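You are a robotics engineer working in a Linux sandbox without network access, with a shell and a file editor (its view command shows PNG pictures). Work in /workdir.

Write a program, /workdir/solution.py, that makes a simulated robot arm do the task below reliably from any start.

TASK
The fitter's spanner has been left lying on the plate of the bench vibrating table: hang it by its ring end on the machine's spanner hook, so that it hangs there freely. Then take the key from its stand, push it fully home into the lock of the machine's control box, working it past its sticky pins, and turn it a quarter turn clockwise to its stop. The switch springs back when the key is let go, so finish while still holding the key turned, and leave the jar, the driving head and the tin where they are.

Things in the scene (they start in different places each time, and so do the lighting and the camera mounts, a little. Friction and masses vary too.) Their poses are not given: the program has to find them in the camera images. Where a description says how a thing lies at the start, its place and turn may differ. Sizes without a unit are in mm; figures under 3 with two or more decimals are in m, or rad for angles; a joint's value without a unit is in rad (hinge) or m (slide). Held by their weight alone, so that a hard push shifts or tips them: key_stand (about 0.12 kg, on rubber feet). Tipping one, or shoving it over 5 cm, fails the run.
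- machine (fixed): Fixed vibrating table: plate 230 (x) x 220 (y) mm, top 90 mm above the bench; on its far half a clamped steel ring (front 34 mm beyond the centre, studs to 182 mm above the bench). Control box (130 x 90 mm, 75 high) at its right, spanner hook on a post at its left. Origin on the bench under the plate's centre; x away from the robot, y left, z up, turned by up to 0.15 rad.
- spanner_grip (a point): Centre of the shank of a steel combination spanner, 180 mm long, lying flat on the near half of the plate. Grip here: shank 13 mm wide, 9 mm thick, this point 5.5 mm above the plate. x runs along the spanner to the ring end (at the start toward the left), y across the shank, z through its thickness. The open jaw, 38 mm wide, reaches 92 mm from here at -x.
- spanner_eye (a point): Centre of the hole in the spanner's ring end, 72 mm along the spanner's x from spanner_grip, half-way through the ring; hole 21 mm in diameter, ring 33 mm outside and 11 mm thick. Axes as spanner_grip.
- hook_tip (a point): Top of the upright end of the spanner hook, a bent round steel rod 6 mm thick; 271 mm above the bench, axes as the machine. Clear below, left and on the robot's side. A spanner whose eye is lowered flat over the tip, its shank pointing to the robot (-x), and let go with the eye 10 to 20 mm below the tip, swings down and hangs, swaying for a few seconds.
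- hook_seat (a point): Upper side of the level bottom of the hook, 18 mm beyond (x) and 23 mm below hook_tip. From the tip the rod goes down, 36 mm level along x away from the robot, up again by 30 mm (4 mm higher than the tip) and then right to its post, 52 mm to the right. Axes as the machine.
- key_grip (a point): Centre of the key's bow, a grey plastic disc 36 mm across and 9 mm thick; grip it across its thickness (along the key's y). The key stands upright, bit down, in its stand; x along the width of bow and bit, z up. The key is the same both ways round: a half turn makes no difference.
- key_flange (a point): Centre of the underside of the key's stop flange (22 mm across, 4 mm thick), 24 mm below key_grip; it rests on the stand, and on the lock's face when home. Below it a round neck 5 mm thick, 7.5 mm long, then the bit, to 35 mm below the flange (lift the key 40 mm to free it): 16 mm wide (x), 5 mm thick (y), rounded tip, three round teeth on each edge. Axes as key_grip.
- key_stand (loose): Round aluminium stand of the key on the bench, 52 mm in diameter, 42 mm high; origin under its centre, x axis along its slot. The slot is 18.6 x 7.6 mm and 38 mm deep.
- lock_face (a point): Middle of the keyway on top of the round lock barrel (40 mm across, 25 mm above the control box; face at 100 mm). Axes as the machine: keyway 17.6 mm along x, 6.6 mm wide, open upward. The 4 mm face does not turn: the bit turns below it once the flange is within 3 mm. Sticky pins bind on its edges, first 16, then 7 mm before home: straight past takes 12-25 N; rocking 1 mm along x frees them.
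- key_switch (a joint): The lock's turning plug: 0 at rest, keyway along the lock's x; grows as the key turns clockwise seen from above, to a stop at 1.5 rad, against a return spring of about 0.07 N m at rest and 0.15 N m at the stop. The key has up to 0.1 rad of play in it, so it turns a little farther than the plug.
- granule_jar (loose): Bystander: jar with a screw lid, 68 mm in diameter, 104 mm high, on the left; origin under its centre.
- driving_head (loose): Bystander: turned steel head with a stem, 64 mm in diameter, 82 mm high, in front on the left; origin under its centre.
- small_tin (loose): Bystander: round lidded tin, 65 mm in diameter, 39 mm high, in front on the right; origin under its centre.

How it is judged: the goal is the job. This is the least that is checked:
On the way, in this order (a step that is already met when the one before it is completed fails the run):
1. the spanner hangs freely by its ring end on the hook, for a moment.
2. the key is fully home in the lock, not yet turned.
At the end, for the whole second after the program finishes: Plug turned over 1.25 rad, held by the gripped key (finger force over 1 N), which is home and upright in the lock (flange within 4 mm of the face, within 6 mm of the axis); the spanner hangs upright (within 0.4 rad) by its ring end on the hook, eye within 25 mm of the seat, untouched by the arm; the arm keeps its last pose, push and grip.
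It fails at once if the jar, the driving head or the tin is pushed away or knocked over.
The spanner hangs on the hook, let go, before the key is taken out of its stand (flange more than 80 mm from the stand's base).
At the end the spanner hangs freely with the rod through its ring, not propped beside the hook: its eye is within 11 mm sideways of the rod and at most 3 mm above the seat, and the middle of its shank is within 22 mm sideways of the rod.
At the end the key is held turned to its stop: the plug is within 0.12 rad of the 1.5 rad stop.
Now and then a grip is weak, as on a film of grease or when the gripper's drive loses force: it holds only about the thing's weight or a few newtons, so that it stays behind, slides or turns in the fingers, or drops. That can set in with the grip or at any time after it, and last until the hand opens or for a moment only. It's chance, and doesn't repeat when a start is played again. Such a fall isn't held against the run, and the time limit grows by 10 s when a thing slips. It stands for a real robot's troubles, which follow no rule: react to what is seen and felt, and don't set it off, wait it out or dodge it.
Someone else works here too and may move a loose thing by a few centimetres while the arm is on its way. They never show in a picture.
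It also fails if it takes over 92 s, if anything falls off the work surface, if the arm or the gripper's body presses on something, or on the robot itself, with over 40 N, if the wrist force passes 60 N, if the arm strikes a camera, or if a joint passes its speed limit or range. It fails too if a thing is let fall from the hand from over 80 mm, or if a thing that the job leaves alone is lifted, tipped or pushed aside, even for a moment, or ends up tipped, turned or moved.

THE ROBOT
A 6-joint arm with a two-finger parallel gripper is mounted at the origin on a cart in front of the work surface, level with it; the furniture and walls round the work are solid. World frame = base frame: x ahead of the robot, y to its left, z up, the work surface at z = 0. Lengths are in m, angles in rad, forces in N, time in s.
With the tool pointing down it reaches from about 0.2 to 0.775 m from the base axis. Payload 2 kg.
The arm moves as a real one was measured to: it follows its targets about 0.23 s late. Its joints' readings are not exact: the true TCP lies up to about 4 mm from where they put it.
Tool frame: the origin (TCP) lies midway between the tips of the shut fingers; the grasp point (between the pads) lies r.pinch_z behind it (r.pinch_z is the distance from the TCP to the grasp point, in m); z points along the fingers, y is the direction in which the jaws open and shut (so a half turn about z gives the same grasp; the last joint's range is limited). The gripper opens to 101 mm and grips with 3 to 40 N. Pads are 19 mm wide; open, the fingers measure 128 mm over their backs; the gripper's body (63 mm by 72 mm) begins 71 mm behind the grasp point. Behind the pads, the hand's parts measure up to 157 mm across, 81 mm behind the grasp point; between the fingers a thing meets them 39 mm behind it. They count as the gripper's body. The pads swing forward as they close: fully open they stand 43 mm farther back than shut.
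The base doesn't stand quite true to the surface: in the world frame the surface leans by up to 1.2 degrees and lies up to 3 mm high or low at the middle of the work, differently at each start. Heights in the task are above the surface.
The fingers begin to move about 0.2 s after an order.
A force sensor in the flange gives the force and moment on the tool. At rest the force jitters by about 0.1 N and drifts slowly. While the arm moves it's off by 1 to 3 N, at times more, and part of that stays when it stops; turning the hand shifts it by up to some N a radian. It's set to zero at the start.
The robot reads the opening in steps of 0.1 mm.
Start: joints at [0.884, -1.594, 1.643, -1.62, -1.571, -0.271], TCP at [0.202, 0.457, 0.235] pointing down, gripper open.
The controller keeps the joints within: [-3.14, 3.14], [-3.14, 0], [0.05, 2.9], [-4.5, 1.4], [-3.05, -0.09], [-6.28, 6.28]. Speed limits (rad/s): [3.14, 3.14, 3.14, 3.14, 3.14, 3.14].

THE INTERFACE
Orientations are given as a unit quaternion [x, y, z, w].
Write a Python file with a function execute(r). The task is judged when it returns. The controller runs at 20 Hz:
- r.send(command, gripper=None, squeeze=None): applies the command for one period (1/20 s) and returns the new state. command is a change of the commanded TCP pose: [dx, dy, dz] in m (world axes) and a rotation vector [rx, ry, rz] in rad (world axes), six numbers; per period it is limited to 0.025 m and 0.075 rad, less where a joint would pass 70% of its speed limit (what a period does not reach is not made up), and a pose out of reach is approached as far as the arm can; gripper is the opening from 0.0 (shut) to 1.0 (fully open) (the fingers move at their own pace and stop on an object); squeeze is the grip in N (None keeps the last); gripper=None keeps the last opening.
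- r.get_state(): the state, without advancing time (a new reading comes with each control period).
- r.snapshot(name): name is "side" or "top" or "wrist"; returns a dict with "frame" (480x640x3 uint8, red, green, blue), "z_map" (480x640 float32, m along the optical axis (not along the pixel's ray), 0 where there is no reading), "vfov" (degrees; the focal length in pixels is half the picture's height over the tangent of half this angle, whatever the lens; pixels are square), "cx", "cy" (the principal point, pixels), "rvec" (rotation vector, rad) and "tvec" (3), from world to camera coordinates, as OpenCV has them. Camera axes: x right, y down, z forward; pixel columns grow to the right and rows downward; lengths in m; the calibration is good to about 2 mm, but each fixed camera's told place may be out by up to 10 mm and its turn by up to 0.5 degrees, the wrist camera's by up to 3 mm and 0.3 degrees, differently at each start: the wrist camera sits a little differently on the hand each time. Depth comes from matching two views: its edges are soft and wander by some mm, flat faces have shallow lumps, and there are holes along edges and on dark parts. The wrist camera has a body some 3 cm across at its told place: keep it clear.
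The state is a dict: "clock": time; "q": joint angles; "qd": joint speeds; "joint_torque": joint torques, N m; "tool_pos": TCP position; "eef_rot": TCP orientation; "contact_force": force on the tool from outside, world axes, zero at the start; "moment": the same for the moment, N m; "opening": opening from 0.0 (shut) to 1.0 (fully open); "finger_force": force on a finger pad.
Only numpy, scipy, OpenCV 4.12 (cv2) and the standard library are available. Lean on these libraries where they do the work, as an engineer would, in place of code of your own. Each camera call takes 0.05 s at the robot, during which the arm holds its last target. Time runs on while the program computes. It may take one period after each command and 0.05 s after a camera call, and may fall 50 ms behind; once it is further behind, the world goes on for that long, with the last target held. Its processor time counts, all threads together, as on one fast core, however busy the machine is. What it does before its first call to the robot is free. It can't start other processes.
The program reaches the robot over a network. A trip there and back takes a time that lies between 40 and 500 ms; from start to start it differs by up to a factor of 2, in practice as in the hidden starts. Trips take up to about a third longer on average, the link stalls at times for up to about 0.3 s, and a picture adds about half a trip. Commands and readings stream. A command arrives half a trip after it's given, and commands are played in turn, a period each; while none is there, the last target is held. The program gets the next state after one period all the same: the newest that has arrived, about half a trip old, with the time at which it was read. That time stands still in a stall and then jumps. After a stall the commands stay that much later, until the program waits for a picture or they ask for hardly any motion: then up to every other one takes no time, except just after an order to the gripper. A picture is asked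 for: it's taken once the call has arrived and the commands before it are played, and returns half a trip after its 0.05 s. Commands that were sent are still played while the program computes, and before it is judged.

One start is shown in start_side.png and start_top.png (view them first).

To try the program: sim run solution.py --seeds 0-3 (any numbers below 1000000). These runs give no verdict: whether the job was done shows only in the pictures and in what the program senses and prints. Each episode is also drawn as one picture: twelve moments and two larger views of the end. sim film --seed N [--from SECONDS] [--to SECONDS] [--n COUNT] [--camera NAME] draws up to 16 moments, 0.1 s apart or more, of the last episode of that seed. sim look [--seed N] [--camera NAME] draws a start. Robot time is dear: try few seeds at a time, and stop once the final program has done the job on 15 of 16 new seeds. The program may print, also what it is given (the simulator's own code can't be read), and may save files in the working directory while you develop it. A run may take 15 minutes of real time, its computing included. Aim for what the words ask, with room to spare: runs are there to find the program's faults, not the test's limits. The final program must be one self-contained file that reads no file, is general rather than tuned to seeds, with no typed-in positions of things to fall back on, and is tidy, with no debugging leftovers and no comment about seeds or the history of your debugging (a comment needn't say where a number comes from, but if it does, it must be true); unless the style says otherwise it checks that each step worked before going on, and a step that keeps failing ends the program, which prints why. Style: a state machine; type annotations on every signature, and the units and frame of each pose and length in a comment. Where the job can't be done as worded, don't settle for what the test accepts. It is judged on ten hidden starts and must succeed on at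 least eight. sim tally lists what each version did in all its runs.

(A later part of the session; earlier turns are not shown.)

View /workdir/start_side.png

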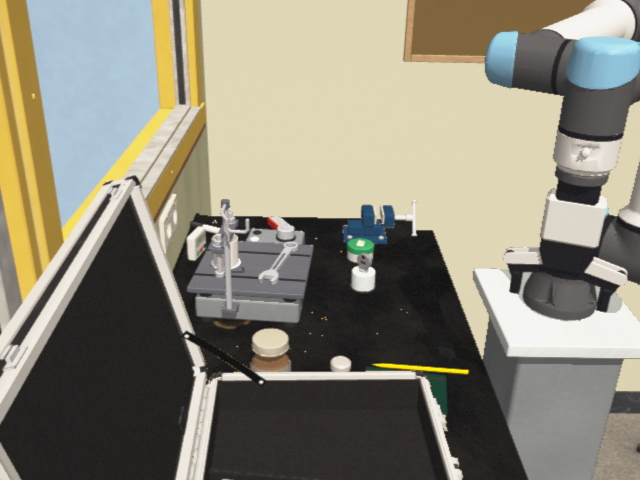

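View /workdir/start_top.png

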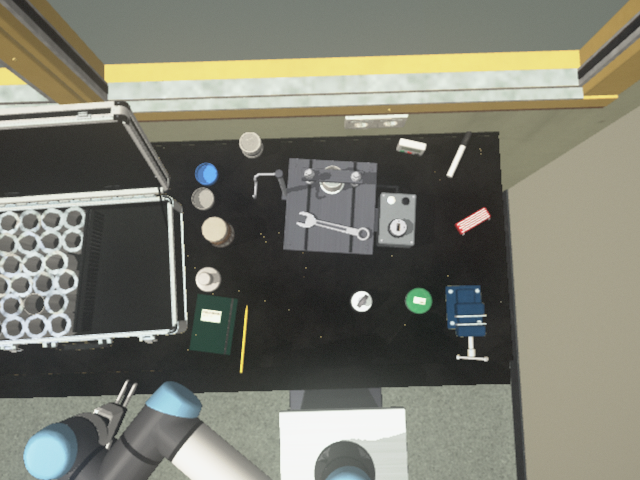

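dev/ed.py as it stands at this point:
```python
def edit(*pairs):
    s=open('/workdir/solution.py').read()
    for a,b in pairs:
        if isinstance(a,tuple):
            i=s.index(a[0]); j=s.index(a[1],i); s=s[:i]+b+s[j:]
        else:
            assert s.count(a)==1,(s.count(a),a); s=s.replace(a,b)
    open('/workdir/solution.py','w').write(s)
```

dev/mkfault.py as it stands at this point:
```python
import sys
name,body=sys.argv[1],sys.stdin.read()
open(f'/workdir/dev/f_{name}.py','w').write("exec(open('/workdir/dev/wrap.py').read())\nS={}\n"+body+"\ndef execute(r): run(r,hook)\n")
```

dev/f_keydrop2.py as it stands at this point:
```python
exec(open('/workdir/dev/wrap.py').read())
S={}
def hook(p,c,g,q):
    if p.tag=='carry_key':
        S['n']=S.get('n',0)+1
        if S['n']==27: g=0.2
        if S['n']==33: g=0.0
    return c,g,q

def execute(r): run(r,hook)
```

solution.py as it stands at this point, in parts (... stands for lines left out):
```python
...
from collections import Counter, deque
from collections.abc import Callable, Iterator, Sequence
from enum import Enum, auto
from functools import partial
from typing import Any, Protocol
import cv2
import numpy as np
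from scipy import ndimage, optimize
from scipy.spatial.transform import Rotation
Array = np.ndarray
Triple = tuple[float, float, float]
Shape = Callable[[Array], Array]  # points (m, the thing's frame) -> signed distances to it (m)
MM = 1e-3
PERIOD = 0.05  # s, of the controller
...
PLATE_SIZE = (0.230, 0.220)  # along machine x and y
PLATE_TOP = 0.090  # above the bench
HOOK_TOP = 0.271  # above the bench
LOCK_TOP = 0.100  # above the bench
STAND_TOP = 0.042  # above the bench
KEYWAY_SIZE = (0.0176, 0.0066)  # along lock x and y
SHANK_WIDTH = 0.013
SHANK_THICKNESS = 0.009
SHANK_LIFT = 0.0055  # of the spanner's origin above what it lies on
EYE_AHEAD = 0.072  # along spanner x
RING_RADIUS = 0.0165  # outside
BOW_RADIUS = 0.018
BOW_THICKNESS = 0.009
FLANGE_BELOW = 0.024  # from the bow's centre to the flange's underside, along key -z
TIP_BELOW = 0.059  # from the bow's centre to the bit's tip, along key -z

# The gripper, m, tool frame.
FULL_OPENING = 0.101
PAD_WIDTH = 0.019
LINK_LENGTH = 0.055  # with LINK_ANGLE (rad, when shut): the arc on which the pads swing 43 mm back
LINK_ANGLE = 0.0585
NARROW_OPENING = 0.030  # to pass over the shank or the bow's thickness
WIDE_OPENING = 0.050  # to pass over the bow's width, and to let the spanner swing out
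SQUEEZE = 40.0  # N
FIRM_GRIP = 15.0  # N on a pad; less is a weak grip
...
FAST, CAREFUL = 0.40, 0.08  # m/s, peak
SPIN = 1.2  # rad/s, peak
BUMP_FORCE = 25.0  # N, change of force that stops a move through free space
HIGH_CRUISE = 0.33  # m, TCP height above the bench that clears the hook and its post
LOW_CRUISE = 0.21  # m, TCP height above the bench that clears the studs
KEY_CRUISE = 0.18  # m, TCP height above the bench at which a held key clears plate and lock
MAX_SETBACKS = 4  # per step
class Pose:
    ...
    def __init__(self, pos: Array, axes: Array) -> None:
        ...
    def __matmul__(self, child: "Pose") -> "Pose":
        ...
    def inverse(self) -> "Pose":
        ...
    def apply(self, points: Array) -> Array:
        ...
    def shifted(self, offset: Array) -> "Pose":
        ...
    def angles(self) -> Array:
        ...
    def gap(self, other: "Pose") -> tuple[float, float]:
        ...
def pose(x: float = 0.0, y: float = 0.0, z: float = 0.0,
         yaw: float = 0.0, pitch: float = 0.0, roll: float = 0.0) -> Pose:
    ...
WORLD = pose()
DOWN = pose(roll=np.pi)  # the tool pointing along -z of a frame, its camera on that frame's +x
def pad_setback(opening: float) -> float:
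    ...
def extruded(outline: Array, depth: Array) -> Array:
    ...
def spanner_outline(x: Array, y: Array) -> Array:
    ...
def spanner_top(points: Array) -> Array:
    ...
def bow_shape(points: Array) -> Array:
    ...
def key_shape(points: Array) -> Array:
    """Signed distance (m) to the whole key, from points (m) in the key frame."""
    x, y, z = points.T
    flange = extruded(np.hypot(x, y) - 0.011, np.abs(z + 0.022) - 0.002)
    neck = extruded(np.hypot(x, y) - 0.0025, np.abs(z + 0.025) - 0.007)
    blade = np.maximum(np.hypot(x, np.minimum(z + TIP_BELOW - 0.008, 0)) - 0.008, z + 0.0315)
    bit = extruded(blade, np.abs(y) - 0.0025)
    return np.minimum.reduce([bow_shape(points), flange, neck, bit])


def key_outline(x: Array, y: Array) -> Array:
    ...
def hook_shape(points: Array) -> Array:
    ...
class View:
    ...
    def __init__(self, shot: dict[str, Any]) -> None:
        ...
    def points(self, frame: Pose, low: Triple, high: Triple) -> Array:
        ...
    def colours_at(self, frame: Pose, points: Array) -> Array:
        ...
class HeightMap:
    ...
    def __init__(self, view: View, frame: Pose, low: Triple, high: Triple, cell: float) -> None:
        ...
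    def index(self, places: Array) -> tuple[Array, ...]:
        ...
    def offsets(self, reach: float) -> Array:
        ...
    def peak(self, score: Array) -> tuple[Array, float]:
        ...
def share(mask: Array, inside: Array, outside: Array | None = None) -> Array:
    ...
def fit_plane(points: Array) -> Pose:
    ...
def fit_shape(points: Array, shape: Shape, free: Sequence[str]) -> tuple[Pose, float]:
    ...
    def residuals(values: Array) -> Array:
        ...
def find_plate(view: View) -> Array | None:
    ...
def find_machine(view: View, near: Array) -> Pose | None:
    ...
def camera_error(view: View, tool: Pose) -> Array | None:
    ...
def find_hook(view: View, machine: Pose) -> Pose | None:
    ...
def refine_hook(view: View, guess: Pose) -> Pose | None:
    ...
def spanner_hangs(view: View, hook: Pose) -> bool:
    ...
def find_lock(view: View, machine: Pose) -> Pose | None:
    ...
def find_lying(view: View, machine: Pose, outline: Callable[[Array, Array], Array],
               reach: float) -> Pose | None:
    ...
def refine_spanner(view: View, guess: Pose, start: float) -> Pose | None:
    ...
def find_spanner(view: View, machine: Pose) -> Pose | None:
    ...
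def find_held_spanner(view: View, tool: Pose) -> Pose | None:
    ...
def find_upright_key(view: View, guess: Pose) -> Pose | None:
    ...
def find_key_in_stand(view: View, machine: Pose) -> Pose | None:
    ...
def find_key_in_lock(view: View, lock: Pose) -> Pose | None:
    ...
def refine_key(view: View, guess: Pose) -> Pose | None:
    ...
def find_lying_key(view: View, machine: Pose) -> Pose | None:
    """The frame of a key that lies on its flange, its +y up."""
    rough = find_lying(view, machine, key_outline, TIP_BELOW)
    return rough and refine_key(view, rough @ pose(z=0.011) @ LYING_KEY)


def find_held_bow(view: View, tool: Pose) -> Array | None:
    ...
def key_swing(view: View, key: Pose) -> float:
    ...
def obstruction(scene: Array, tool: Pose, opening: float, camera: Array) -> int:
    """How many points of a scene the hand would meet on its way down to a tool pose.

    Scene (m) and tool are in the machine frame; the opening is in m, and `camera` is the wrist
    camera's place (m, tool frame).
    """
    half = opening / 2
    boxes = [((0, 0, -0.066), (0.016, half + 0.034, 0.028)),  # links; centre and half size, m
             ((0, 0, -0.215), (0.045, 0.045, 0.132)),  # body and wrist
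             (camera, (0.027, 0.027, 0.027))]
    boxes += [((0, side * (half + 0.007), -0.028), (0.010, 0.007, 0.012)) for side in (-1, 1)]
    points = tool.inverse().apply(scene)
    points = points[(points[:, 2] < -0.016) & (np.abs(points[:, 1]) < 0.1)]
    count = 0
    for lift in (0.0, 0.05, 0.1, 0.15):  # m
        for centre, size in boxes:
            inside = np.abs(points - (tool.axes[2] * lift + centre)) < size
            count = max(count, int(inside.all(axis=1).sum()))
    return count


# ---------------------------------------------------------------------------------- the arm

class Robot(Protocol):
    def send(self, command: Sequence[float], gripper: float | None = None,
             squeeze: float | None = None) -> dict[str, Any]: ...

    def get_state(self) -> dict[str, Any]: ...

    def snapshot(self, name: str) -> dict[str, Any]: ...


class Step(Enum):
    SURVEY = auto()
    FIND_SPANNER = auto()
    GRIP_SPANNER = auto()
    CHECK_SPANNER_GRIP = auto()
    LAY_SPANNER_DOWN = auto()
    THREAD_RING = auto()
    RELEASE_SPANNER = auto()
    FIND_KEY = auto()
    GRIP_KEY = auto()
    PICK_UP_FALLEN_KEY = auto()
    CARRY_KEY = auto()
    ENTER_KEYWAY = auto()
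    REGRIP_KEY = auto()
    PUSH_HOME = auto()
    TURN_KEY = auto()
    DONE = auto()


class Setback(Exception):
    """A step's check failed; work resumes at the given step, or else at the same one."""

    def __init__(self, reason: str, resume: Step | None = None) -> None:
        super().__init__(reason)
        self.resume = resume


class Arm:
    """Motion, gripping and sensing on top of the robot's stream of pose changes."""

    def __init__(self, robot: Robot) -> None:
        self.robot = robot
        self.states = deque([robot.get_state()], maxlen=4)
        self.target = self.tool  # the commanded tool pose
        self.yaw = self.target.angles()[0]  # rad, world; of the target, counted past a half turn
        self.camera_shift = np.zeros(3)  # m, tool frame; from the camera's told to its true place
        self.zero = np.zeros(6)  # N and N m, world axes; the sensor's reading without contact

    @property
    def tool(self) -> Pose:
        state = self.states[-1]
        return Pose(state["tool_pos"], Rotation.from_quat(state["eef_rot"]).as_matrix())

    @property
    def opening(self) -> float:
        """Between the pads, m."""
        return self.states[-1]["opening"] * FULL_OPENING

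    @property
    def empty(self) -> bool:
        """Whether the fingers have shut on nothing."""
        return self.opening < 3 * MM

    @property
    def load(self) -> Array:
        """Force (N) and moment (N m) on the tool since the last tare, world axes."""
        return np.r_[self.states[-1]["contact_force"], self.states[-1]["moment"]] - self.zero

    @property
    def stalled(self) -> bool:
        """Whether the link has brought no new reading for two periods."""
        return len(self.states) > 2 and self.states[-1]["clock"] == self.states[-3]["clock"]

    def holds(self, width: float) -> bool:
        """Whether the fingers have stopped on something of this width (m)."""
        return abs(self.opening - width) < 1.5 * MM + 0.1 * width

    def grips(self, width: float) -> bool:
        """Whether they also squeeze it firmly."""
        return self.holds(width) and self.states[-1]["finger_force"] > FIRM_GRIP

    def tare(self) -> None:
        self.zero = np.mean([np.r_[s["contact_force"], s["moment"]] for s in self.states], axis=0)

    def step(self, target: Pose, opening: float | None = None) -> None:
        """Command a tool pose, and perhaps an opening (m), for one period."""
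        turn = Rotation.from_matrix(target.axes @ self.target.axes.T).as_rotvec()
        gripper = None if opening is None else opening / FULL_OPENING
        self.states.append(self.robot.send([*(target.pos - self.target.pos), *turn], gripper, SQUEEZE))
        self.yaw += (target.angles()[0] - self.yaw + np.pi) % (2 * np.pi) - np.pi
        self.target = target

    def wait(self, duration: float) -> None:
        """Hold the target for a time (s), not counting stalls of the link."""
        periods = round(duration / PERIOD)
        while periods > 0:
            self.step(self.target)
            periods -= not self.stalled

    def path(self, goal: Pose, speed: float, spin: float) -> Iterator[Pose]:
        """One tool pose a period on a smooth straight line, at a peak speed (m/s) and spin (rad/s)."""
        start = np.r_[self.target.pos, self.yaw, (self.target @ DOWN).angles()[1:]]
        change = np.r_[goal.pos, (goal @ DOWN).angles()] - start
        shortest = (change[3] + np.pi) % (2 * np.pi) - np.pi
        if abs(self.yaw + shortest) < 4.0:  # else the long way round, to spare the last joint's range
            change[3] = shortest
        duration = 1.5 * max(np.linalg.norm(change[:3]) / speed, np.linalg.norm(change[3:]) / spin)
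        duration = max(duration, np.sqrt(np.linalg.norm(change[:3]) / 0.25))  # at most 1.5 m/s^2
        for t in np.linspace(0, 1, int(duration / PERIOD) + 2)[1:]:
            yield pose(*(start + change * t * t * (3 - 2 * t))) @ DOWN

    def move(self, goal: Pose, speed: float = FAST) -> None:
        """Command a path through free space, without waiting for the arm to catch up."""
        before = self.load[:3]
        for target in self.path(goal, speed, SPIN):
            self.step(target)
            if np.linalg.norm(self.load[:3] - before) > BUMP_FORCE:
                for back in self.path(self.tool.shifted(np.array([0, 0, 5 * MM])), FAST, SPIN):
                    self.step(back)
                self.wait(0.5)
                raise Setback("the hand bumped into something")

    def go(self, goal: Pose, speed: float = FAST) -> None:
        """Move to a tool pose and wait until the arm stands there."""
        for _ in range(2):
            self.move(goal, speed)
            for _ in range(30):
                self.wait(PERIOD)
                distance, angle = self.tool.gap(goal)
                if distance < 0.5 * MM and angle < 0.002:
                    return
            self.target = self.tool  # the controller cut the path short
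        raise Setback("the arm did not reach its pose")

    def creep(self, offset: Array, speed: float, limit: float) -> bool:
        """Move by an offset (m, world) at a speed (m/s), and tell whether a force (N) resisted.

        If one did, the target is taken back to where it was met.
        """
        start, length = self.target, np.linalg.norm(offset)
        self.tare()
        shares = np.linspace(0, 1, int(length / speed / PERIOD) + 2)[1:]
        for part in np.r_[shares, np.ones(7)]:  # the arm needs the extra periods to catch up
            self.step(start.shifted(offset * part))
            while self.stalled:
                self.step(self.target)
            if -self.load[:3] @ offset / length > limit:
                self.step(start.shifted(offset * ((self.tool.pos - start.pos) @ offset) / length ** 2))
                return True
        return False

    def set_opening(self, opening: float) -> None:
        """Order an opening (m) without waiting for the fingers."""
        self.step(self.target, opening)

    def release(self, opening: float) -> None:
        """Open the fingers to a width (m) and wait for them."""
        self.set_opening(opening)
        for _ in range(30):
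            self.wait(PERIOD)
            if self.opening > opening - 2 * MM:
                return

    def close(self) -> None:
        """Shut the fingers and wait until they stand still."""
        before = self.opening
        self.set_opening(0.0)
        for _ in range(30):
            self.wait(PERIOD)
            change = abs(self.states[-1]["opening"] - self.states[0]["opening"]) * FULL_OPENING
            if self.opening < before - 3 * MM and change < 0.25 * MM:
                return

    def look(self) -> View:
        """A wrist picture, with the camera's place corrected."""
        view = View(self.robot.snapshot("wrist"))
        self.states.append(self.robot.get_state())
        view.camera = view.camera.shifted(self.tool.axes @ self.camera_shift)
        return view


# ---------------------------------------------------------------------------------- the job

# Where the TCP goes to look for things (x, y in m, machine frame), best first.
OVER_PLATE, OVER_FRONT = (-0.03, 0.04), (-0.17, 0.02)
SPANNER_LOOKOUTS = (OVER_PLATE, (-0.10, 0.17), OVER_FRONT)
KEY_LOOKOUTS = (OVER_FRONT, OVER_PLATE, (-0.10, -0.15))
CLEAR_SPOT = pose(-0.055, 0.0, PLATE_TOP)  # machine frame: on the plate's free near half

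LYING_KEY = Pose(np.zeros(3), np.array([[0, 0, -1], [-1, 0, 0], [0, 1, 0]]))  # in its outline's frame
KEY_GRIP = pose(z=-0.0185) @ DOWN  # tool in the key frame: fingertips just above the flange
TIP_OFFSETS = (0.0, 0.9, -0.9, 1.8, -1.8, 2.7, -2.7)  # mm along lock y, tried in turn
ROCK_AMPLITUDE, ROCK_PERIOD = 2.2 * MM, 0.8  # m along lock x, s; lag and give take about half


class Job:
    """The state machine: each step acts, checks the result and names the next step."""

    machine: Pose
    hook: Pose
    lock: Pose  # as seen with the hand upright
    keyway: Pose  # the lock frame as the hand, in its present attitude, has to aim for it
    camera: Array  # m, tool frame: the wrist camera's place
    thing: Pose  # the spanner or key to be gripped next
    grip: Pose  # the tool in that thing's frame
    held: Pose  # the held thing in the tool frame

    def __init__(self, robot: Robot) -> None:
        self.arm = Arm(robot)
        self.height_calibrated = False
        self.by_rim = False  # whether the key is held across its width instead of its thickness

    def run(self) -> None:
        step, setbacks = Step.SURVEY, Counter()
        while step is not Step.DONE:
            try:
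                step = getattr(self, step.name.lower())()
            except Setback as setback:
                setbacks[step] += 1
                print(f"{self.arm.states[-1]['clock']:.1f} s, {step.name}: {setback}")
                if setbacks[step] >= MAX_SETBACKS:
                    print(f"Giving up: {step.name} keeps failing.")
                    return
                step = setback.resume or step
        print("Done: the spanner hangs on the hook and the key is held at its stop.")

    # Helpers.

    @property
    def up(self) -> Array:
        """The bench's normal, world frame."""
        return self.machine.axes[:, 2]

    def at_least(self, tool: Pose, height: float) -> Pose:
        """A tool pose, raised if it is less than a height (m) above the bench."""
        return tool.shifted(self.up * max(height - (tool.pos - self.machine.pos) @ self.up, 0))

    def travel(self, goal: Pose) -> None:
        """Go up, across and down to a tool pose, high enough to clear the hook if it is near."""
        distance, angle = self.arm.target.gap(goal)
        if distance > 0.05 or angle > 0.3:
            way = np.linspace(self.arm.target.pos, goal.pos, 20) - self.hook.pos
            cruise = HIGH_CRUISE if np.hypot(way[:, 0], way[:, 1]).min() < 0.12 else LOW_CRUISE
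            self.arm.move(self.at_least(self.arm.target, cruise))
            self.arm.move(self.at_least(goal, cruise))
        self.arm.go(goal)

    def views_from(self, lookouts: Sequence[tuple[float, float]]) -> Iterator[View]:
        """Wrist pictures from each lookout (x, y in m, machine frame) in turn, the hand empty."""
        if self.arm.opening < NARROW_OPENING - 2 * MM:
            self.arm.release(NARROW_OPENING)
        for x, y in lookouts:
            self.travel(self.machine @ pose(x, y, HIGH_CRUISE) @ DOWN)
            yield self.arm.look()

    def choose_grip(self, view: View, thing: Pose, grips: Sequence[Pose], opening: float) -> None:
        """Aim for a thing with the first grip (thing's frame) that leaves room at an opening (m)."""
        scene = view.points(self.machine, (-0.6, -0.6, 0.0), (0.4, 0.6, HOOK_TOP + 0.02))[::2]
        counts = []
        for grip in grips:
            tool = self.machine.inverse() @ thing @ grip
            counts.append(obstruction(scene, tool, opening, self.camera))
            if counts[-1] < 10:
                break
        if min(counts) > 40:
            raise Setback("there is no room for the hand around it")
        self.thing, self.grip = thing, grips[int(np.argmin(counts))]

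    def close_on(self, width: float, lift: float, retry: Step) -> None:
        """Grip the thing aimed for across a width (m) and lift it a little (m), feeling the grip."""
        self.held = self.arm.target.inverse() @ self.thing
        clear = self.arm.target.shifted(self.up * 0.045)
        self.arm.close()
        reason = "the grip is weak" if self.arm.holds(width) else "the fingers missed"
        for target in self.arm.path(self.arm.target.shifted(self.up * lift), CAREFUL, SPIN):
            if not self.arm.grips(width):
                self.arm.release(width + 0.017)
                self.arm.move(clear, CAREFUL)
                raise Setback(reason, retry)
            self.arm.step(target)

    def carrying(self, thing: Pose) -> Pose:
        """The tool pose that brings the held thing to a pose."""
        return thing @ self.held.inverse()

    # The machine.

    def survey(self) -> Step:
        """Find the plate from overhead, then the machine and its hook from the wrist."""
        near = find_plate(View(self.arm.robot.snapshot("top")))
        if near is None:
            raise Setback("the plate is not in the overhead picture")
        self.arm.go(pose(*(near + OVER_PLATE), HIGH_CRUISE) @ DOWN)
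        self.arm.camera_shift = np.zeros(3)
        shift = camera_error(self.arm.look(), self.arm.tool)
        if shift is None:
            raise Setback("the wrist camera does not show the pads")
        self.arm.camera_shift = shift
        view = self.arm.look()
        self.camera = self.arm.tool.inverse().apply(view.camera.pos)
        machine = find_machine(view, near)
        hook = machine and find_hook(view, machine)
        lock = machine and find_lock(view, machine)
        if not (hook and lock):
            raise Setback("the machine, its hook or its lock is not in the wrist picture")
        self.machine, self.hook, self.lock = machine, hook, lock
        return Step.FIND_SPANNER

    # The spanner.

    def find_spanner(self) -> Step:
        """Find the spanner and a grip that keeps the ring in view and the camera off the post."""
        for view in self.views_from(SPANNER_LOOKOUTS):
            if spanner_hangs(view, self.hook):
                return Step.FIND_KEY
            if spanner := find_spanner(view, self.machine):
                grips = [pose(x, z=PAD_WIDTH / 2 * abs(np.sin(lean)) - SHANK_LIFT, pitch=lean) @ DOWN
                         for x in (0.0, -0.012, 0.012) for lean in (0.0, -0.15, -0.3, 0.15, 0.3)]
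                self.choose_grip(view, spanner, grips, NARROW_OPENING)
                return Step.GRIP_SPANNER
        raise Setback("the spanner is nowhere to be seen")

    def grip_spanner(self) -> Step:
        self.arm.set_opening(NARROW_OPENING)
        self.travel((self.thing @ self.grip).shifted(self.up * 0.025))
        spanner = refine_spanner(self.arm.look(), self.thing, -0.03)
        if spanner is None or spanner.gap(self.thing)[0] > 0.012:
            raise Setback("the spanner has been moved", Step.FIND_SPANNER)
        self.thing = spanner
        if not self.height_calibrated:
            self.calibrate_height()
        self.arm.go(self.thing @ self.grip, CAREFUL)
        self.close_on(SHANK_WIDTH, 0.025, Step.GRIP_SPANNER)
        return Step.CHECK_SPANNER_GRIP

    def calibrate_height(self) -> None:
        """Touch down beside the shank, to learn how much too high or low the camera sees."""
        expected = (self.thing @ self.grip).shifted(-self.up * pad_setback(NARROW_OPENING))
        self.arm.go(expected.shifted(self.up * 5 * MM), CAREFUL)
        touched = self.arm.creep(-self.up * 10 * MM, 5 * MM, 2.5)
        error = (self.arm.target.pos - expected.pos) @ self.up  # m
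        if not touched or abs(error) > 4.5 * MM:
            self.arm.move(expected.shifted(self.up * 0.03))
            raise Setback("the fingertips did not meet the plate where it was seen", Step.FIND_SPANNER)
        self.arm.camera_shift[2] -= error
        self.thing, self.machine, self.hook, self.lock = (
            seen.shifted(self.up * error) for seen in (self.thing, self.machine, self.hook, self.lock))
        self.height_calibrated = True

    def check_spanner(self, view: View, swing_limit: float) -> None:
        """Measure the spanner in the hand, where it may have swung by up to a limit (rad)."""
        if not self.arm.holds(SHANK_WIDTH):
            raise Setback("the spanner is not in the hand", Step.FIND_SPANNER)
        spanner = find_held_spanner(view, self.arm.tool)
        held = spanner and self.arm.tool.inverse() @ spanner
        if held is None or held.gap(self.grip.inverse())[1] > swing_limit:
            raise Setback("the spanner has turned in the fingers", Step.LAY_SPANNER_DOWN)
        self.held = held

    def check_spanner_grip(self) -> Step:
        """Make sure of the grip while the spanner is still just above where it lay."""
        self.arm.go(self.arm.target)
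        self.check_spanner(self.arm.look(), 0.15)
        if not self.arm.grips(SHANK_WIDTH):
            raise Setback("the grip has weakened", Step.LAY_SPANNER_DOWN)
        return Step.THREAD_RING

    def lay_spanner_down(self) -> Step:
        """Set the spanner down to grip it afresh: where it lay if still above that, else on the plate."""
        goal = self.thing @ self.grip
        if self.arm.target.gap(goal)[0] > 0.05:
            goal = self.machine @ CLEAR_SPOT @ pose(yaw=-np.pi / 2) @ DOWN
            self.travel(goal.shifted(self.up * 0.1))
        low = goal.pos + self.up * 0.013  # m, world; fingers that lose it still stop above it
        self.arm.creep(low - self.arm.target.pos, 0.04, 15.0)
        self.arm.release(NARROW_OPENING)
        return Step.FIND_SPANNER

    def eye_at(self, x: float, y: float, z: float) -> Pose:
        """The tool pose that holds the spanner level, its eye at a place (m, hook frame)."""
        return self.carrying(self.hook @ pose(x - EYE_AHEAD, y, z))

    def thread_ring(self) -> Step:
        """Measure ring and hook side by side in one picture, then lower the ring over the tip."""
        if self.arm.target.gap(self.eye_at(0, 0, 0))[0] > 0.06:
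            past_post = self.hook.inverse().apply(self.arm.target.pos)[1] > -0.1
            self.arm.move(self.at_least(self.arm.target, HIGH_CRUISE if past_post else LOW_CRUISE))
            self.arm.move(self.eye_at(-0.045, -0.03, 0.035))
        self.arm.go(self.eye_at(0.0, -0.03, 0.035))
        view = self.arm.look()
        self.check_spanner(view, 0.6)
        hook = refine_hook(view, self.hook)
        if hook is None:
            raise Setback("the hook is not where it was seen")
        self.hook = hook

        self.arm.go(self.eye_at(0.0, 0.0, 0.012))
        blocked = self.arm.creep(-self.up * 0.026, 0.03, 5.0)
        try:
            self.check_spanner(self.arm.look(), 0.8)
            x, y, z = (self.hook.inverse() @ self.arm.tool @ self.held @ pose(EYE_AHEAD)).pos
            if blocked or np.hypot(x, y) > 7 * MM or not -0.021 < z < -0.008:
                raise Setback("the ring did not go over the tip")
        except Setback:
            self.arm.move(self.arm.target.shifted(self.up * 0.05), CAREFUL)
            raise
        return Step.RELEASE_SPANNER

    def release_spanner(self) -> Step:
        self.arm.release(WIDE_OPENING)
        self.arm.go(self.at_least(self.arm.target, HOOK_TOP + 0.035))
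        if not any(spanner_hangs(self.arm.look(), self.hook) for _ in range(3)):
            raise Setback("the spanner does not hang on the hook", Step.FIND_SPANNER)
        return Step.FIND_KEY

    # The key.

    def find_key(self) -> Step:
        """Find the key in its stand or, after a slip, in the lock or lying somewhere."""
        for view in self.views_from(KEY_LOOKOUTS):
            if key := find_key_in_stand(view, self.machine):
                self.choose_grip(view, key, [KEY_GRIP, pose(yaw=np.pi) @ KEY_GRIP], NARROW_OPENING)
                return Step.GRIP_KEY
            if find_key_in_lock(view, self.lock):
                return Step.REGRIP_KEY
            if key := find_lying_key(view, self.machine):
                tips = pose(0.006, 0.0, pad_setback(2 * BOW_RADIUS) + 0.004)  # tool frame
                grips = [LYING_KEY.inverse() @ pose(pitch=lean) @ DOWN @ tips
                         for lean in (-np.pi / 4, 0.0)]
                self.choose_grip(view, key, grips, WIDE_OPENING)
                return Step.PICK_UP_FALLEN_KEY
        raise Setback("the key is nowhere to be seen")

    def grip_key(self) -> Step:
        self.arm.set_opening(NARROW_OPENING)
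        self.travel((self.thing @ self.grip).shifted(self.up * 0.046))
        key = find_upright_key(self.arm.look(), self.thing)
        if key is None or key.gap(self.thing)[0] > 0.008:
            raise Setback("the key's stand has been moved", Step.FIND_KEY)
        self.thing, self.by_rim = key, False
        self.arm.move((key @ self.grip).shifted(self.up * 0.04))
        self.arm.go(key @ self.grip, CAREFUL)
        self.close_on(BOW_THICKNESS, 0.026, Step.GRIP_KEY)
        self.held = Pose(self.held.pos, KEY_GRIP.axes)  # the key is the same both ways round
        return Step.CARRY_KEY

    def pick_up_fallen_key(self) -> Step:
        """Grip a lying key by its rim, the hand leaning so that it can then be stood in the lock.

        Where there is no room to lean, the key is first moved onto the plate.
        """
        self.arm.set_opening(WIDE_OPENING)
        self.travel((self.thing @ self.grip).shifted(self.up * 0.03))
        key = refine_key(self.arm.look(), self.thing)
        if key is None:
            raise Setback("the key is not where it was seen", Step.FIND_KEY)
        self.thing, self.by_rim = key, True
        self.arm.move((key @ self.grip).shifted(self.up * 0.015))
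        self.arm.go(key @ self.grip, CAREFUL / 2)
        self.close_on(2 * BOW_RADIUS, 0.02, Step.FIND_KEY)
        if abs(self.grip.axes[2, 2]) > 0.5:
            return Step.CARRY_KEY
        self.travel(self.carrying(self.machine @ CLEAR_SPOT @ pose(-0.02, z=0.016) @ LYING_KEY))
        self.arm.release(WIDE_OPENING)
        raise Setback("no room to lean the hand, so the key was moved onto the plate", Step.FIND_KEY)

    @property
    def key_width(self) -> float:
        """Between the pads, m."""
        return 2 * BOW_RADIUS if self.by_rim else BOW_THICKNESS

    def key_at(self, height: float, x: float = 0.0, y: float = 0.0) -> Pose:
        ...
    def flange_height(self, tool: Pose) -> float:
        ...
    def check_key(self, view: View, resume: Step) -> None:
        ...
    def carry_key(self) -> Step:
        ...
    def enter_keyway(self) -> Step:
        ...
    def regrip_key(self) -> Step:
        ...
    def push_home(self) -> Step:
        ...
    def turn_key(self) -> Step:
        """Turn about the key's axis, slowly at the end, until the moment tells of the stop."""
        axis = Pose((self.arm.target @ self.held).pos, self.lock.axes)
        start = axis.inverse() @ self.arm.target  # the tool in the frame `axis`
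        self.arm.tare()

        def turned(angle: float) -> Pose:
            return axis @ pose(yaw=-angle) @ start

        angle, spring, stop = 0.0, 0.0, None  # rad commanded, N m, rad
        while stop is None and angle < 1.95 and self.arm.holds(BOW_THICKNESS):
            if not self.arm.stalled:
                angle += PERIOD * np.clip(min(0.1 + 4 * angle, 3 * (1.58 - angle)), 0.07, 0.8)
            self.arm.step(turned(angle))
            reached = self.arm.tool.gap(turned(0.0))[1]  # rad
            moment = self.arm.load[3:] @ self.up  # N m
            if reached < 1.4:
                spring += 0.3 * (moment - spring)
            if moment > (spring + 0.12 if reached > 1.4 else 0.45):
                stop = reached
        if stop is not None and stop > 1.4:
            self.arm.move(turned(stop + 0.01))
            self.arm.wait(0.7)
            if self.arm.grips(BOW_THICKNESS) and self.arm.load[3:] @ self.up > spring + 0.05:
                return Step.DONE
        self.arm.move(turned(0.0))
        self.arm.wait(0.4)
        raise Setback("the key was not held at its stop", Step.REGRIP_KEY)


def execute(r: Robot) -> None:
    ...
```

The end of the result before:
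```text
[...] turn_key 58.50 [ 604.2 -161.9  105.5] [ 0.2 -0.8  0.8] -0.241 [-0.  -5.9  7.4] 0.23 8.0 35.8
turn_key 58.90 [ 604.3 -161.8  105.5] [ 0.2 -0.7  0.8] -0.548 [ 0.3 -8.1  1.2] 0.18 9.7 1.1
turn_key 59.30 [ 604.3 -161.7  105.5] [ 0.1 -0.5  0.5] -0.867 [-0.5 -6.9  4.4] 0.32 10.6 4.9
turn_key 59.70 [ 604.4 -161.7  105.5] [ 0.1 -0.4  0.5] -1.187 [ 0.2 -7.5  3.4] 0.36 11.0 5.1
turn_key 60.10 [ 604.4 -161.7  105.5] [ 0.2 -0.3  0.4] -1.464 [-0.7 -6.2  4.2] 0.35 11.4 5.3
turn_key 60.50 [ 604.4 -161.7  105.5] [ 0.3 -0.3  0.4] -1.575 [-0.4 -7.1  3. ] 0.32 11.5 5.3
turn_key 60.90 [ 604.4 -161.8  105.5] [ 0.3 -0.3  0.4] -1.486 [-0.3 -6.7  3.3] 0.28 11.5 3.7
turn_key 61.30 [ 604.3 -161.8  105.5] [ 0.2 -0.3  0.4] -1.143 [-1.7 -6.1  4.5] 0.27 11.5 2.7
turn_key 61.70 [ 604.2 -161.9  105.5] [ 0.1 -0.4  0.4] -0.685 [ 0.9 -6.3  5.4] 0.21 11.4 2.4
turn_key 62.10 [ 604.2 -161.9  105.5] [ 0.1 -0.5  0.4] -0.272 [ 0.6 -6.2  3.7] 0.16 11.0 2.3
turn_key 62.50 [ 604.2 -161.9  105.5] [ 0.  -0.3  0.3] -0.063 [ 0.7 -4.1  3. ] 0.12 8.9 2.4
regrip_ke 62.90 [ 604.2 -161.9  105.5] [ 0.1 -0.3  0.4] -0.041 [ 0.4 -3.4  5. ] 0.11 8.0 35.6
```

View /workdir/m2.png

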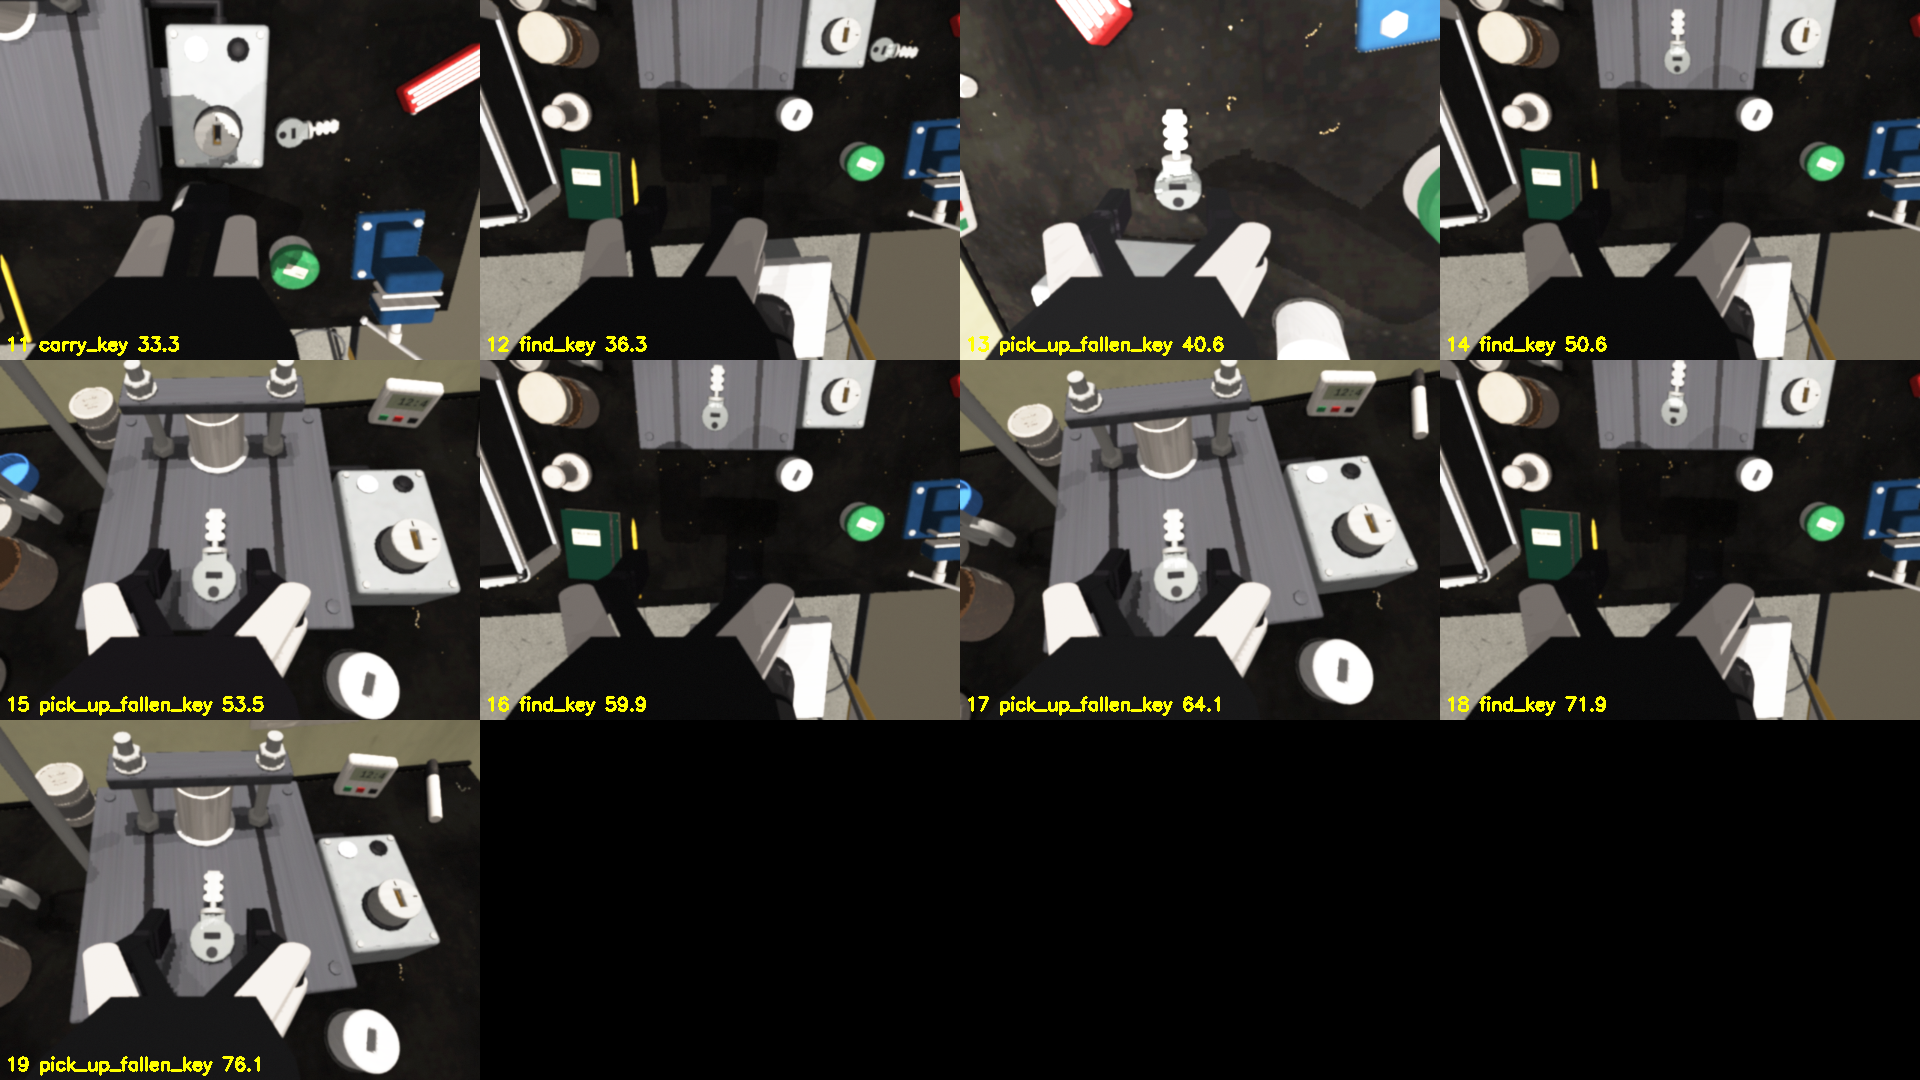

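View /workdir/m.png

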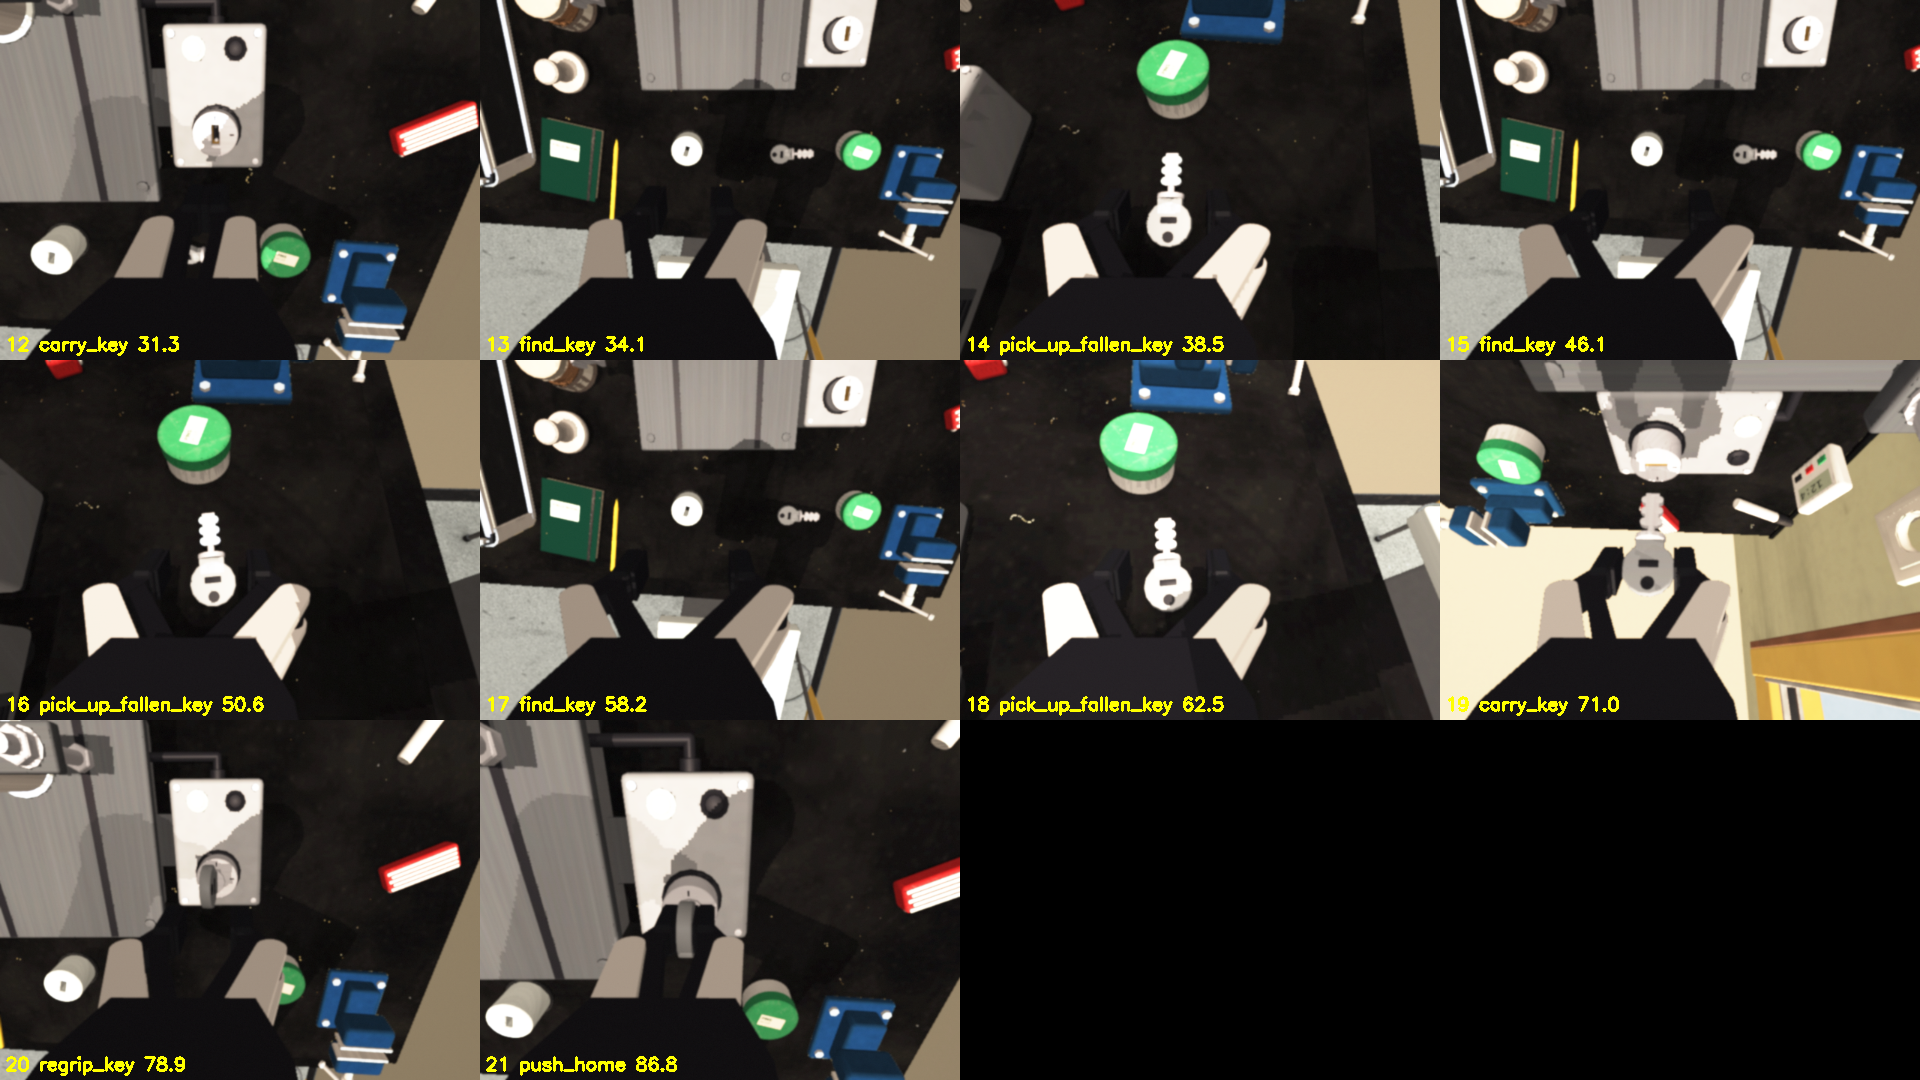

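```bash
cd /workdir; cat > /tmp/e.py <<'E'
import sys; sys.path.insert(0,'dev')
from ed import edit
edit(
(('''                tips = pose(0.006''','''                return Step.PICK_UP_FALLEN_KEY'''),'''                self.fallen_key = key
                self.choose_grip(view, self.under_bow(key), RIM_GRIPS, WIDE_OPENING)
'''),
(('    def pick_up_fallen_key','    @property\n    def key_width'),'''    def under_bow(self, key: Pose) -> Pose:
        """The level frame under the bow of a lying key, on what it lies on, x toward the bit."""
        key = self.machine.inverse() @ key
        ground = key.apply(np.array([0, 0, -0.022]))[2] - FLANGE_RADIUS  # m, machine frame
        return self.machine @ pose(*key.pos[:2], ground, np.arctan2(-key.axes[1, 2], -key.axes[0, 2]))

    def pick_up_fallen_key(self) -> Step:
        """Grip a lying key by its rim, the hand leaning so that it can then be stood in the lock.

        Where there is no room to lean, the key is first moved onto the plate.
        """
        self.arm.set_opening(WIDE_OPENING)
        self.travel((self.thing @ self.grip).shifted(self.up * 0.035))
        key = refine_key(self.arm.look(), self.fallen_key)
        if key is None:
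            raise Setback("the key is not where it was seen", Step.FIND_KEY)
        self.fallen_key, self.thing, self.by_rim = key, self.under_bow(key), True
        self.arm.move((self.thing @ self.grip).shifted(self.up * 0.025))
        self.arm.go(self.thing @ self.grip, CAREFUL)
        self.close_on(2 * BOW_RADIUS, 0.02, Step.PICK_UP_FALLEN_KEY)
        if self.grip is RIM_GRIPS[0]:
            self.held = (self.thing @ self.grip).inverse() @ key
            return Step.CARRY_KEY
        self.travel(self.machine @ CLEAR_SPOT @ pose(-0.03, z=0.004) @ self.grip)
        self.arm.release(WIDE_OPENING)
        raise Setback("no room to lean the hand, so the key was moved onto the plate", Step.FIND_KEY)

'''),
('''TIP_OFFSETS = ''','''# Tool in the frame under a lying key's bow, leaning and upright. The pads reach almost to the
# ground, because the key see-saws on its flange and the bow sinks when they touch it.
RIM_GRIPS = tuple(pose(0.002, z=1.2 * MM, pitch=lean) @ DOWN @ pose(x, z=pad_setback(2 * BOW_RADIUS))
                  for lean, x in ((-np.pi / 4, PAD_WIDTH / 2), (0.0, 0.0)))
TIP_OFFSETS = '''),
('FLANGE_BELOW = 0.024','FLANGE_RADIUS = 0.011\nFLANGE_BELOW = 0.024'),
('np.hypot(x, y) - 0.011,','np.hypot(x, y) - FLANGE_RADIUS,'),
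('pose(z=0.011) @ LYING_KEY','pose(z=FLANGE_RADIUS) @ lying'),
('''    rough = find_lying(view, machine, key_outline, TIP_BELOW)
''','''    rough = find_lying(view, machine, key_outline, TIP_BELOW)
    lying = pose(yaw=-np.pi / 2, roll=np.pi / 2)  # the key in the frame of its outline
'''),
("LYING_KEY = Pose(np.zeros(3), np.array([[0, 0, -1], [-1, 0, 0], [0, 1, 0]]))  # in its outline's frame\n",""),
('    thing: Pose  # the spanner or key to be gripped next\n','    fallen_key: Pose\n    thing: Pose  # what is to be gripped next\n'),
('angle < 1.95 and self.arm.holds(BOW_THICKNESS)','angle < 1.95 and self.arm.grips(BOW_THICKNESS)'),
)
E
python3 /tmp/e.py; python3 -c "
from solution import *
print(pose(yaw=-np.pi / 2, roll=np.pi / 2).axes.round(2))"
python3 dev/mkfault.py offset <<'E'
P0=NS['find_lock']
def fl(v,m):
    S['k']=S.get('k',0)+1; l=P0(v,m)
    return l@NS['pose'](0.002,0.0017) if S['k']==2 else l
NS['find_lock']=fl
def hook(p,c,g,q):
    if p.tag=='thread_ring':
        S['m']=S.get('m',0)+1
        if S['m']==52: g=0.25
        if S['m']==58: g=0.0
    return c,g,q
E
sim run dev/f_keydrop2.py --seeds 7-8; sim run dev/f_offset.py --seeds 9
```

```text
[[ 0.  0. -1.]
 [-1.  0. -0.]
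 [ 0.  1.  0.]]
seed 7: ran (74.06 s, 0.62 s of it while the program computed)
  peaks (forces smoothed over 0.04 s; joint_speed as a share of its limit): {'wrist_N': 18.06, 'joint_speed': 0.47}
  printed:
    31.7 s, GRIP_KEY: the grip is weak
    37.8 s, CARRY_KEY: the key is not in the hand
    Done: the spanner hangs on the hook and the key is held at its stop.
    survey@0 find_spanner@4 grip_spanner@5 check_spanner_grip@13 thread_ring@14 release_spanner@21 find_key@23 grip_key@25 grip_key@32 carry_key@35 find_key@38 pick_up_fallen_key@41 carry_key@47 enter_keyway@52 regrip_key@56 push_home@62 turn_key@67
    shift [-0.74  0.01  1.  ]
    log 44804
seed 8: stopped at 40.36 s: the arm or the gripper's body pressed on something with over 40 N (40.36 s, 0.62 s of it while the program computed)
  peaks (forces smoothed over 0.04 s; joint_speed as a share of its limit): {'wrist_N': 14.6, 'joint_speed': 0.49}
  printed:
    31.1 s, CARRY_KEY: the key is not in the hand
    40.0 s, PICK_UP_FALLEN_KEY: the arm did not reach its pose
    survey@0 find_spanner@3 grip_spanner@5 check_spanner_grip@12 thread_ring@13 release_spanner@19 find_key@21 grip_key@23 carry_key@28 find_key@31 pick_up_fallen_key@34 pick_up_fallen_key@40
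    shift [ 0.64  0.7  -0.19]
    log 25296
seed 7 drawn, picture: /workdir/pics/film_13_7.png
seed 8 drawn, picture: /workdir/pics/film_13_8.png
2 run
seed 9: ran (81.8 s, 0.71 s of it while the program computed)
  peaks (forces smoothed over 0.04 s; joint_speed as a share of its limit): {'wrist_N': 15.54, 'joint_speed': 0.42}
  printed:
    17.6 s, THREAD_RING: the spanner is not in the hand
    64.3 s, ENTER_KEYWAY: the bit does not enter the keyway
    Done: the spanner hangs on the hook and the key is held at its stop.
    survey@0 find_spanner@3 grip_spanner@5 check_spanner_grip@13 thread_ring@13 find_spanner@18 grip_spanner@22 check_spanner_grip@27 thread_ring@28 release_spanner@33 find_key@35 grip_key@37 carry_key@43 enter_keyway@46 carry_key@64 enter_keyway@66 push_home@69 turn_key@75
    shift [ 0.01 -1.69 -0.27]
    log 66931
seed 9 drawn, picture: /workdir/pics/film_14_9.png
1 run
```

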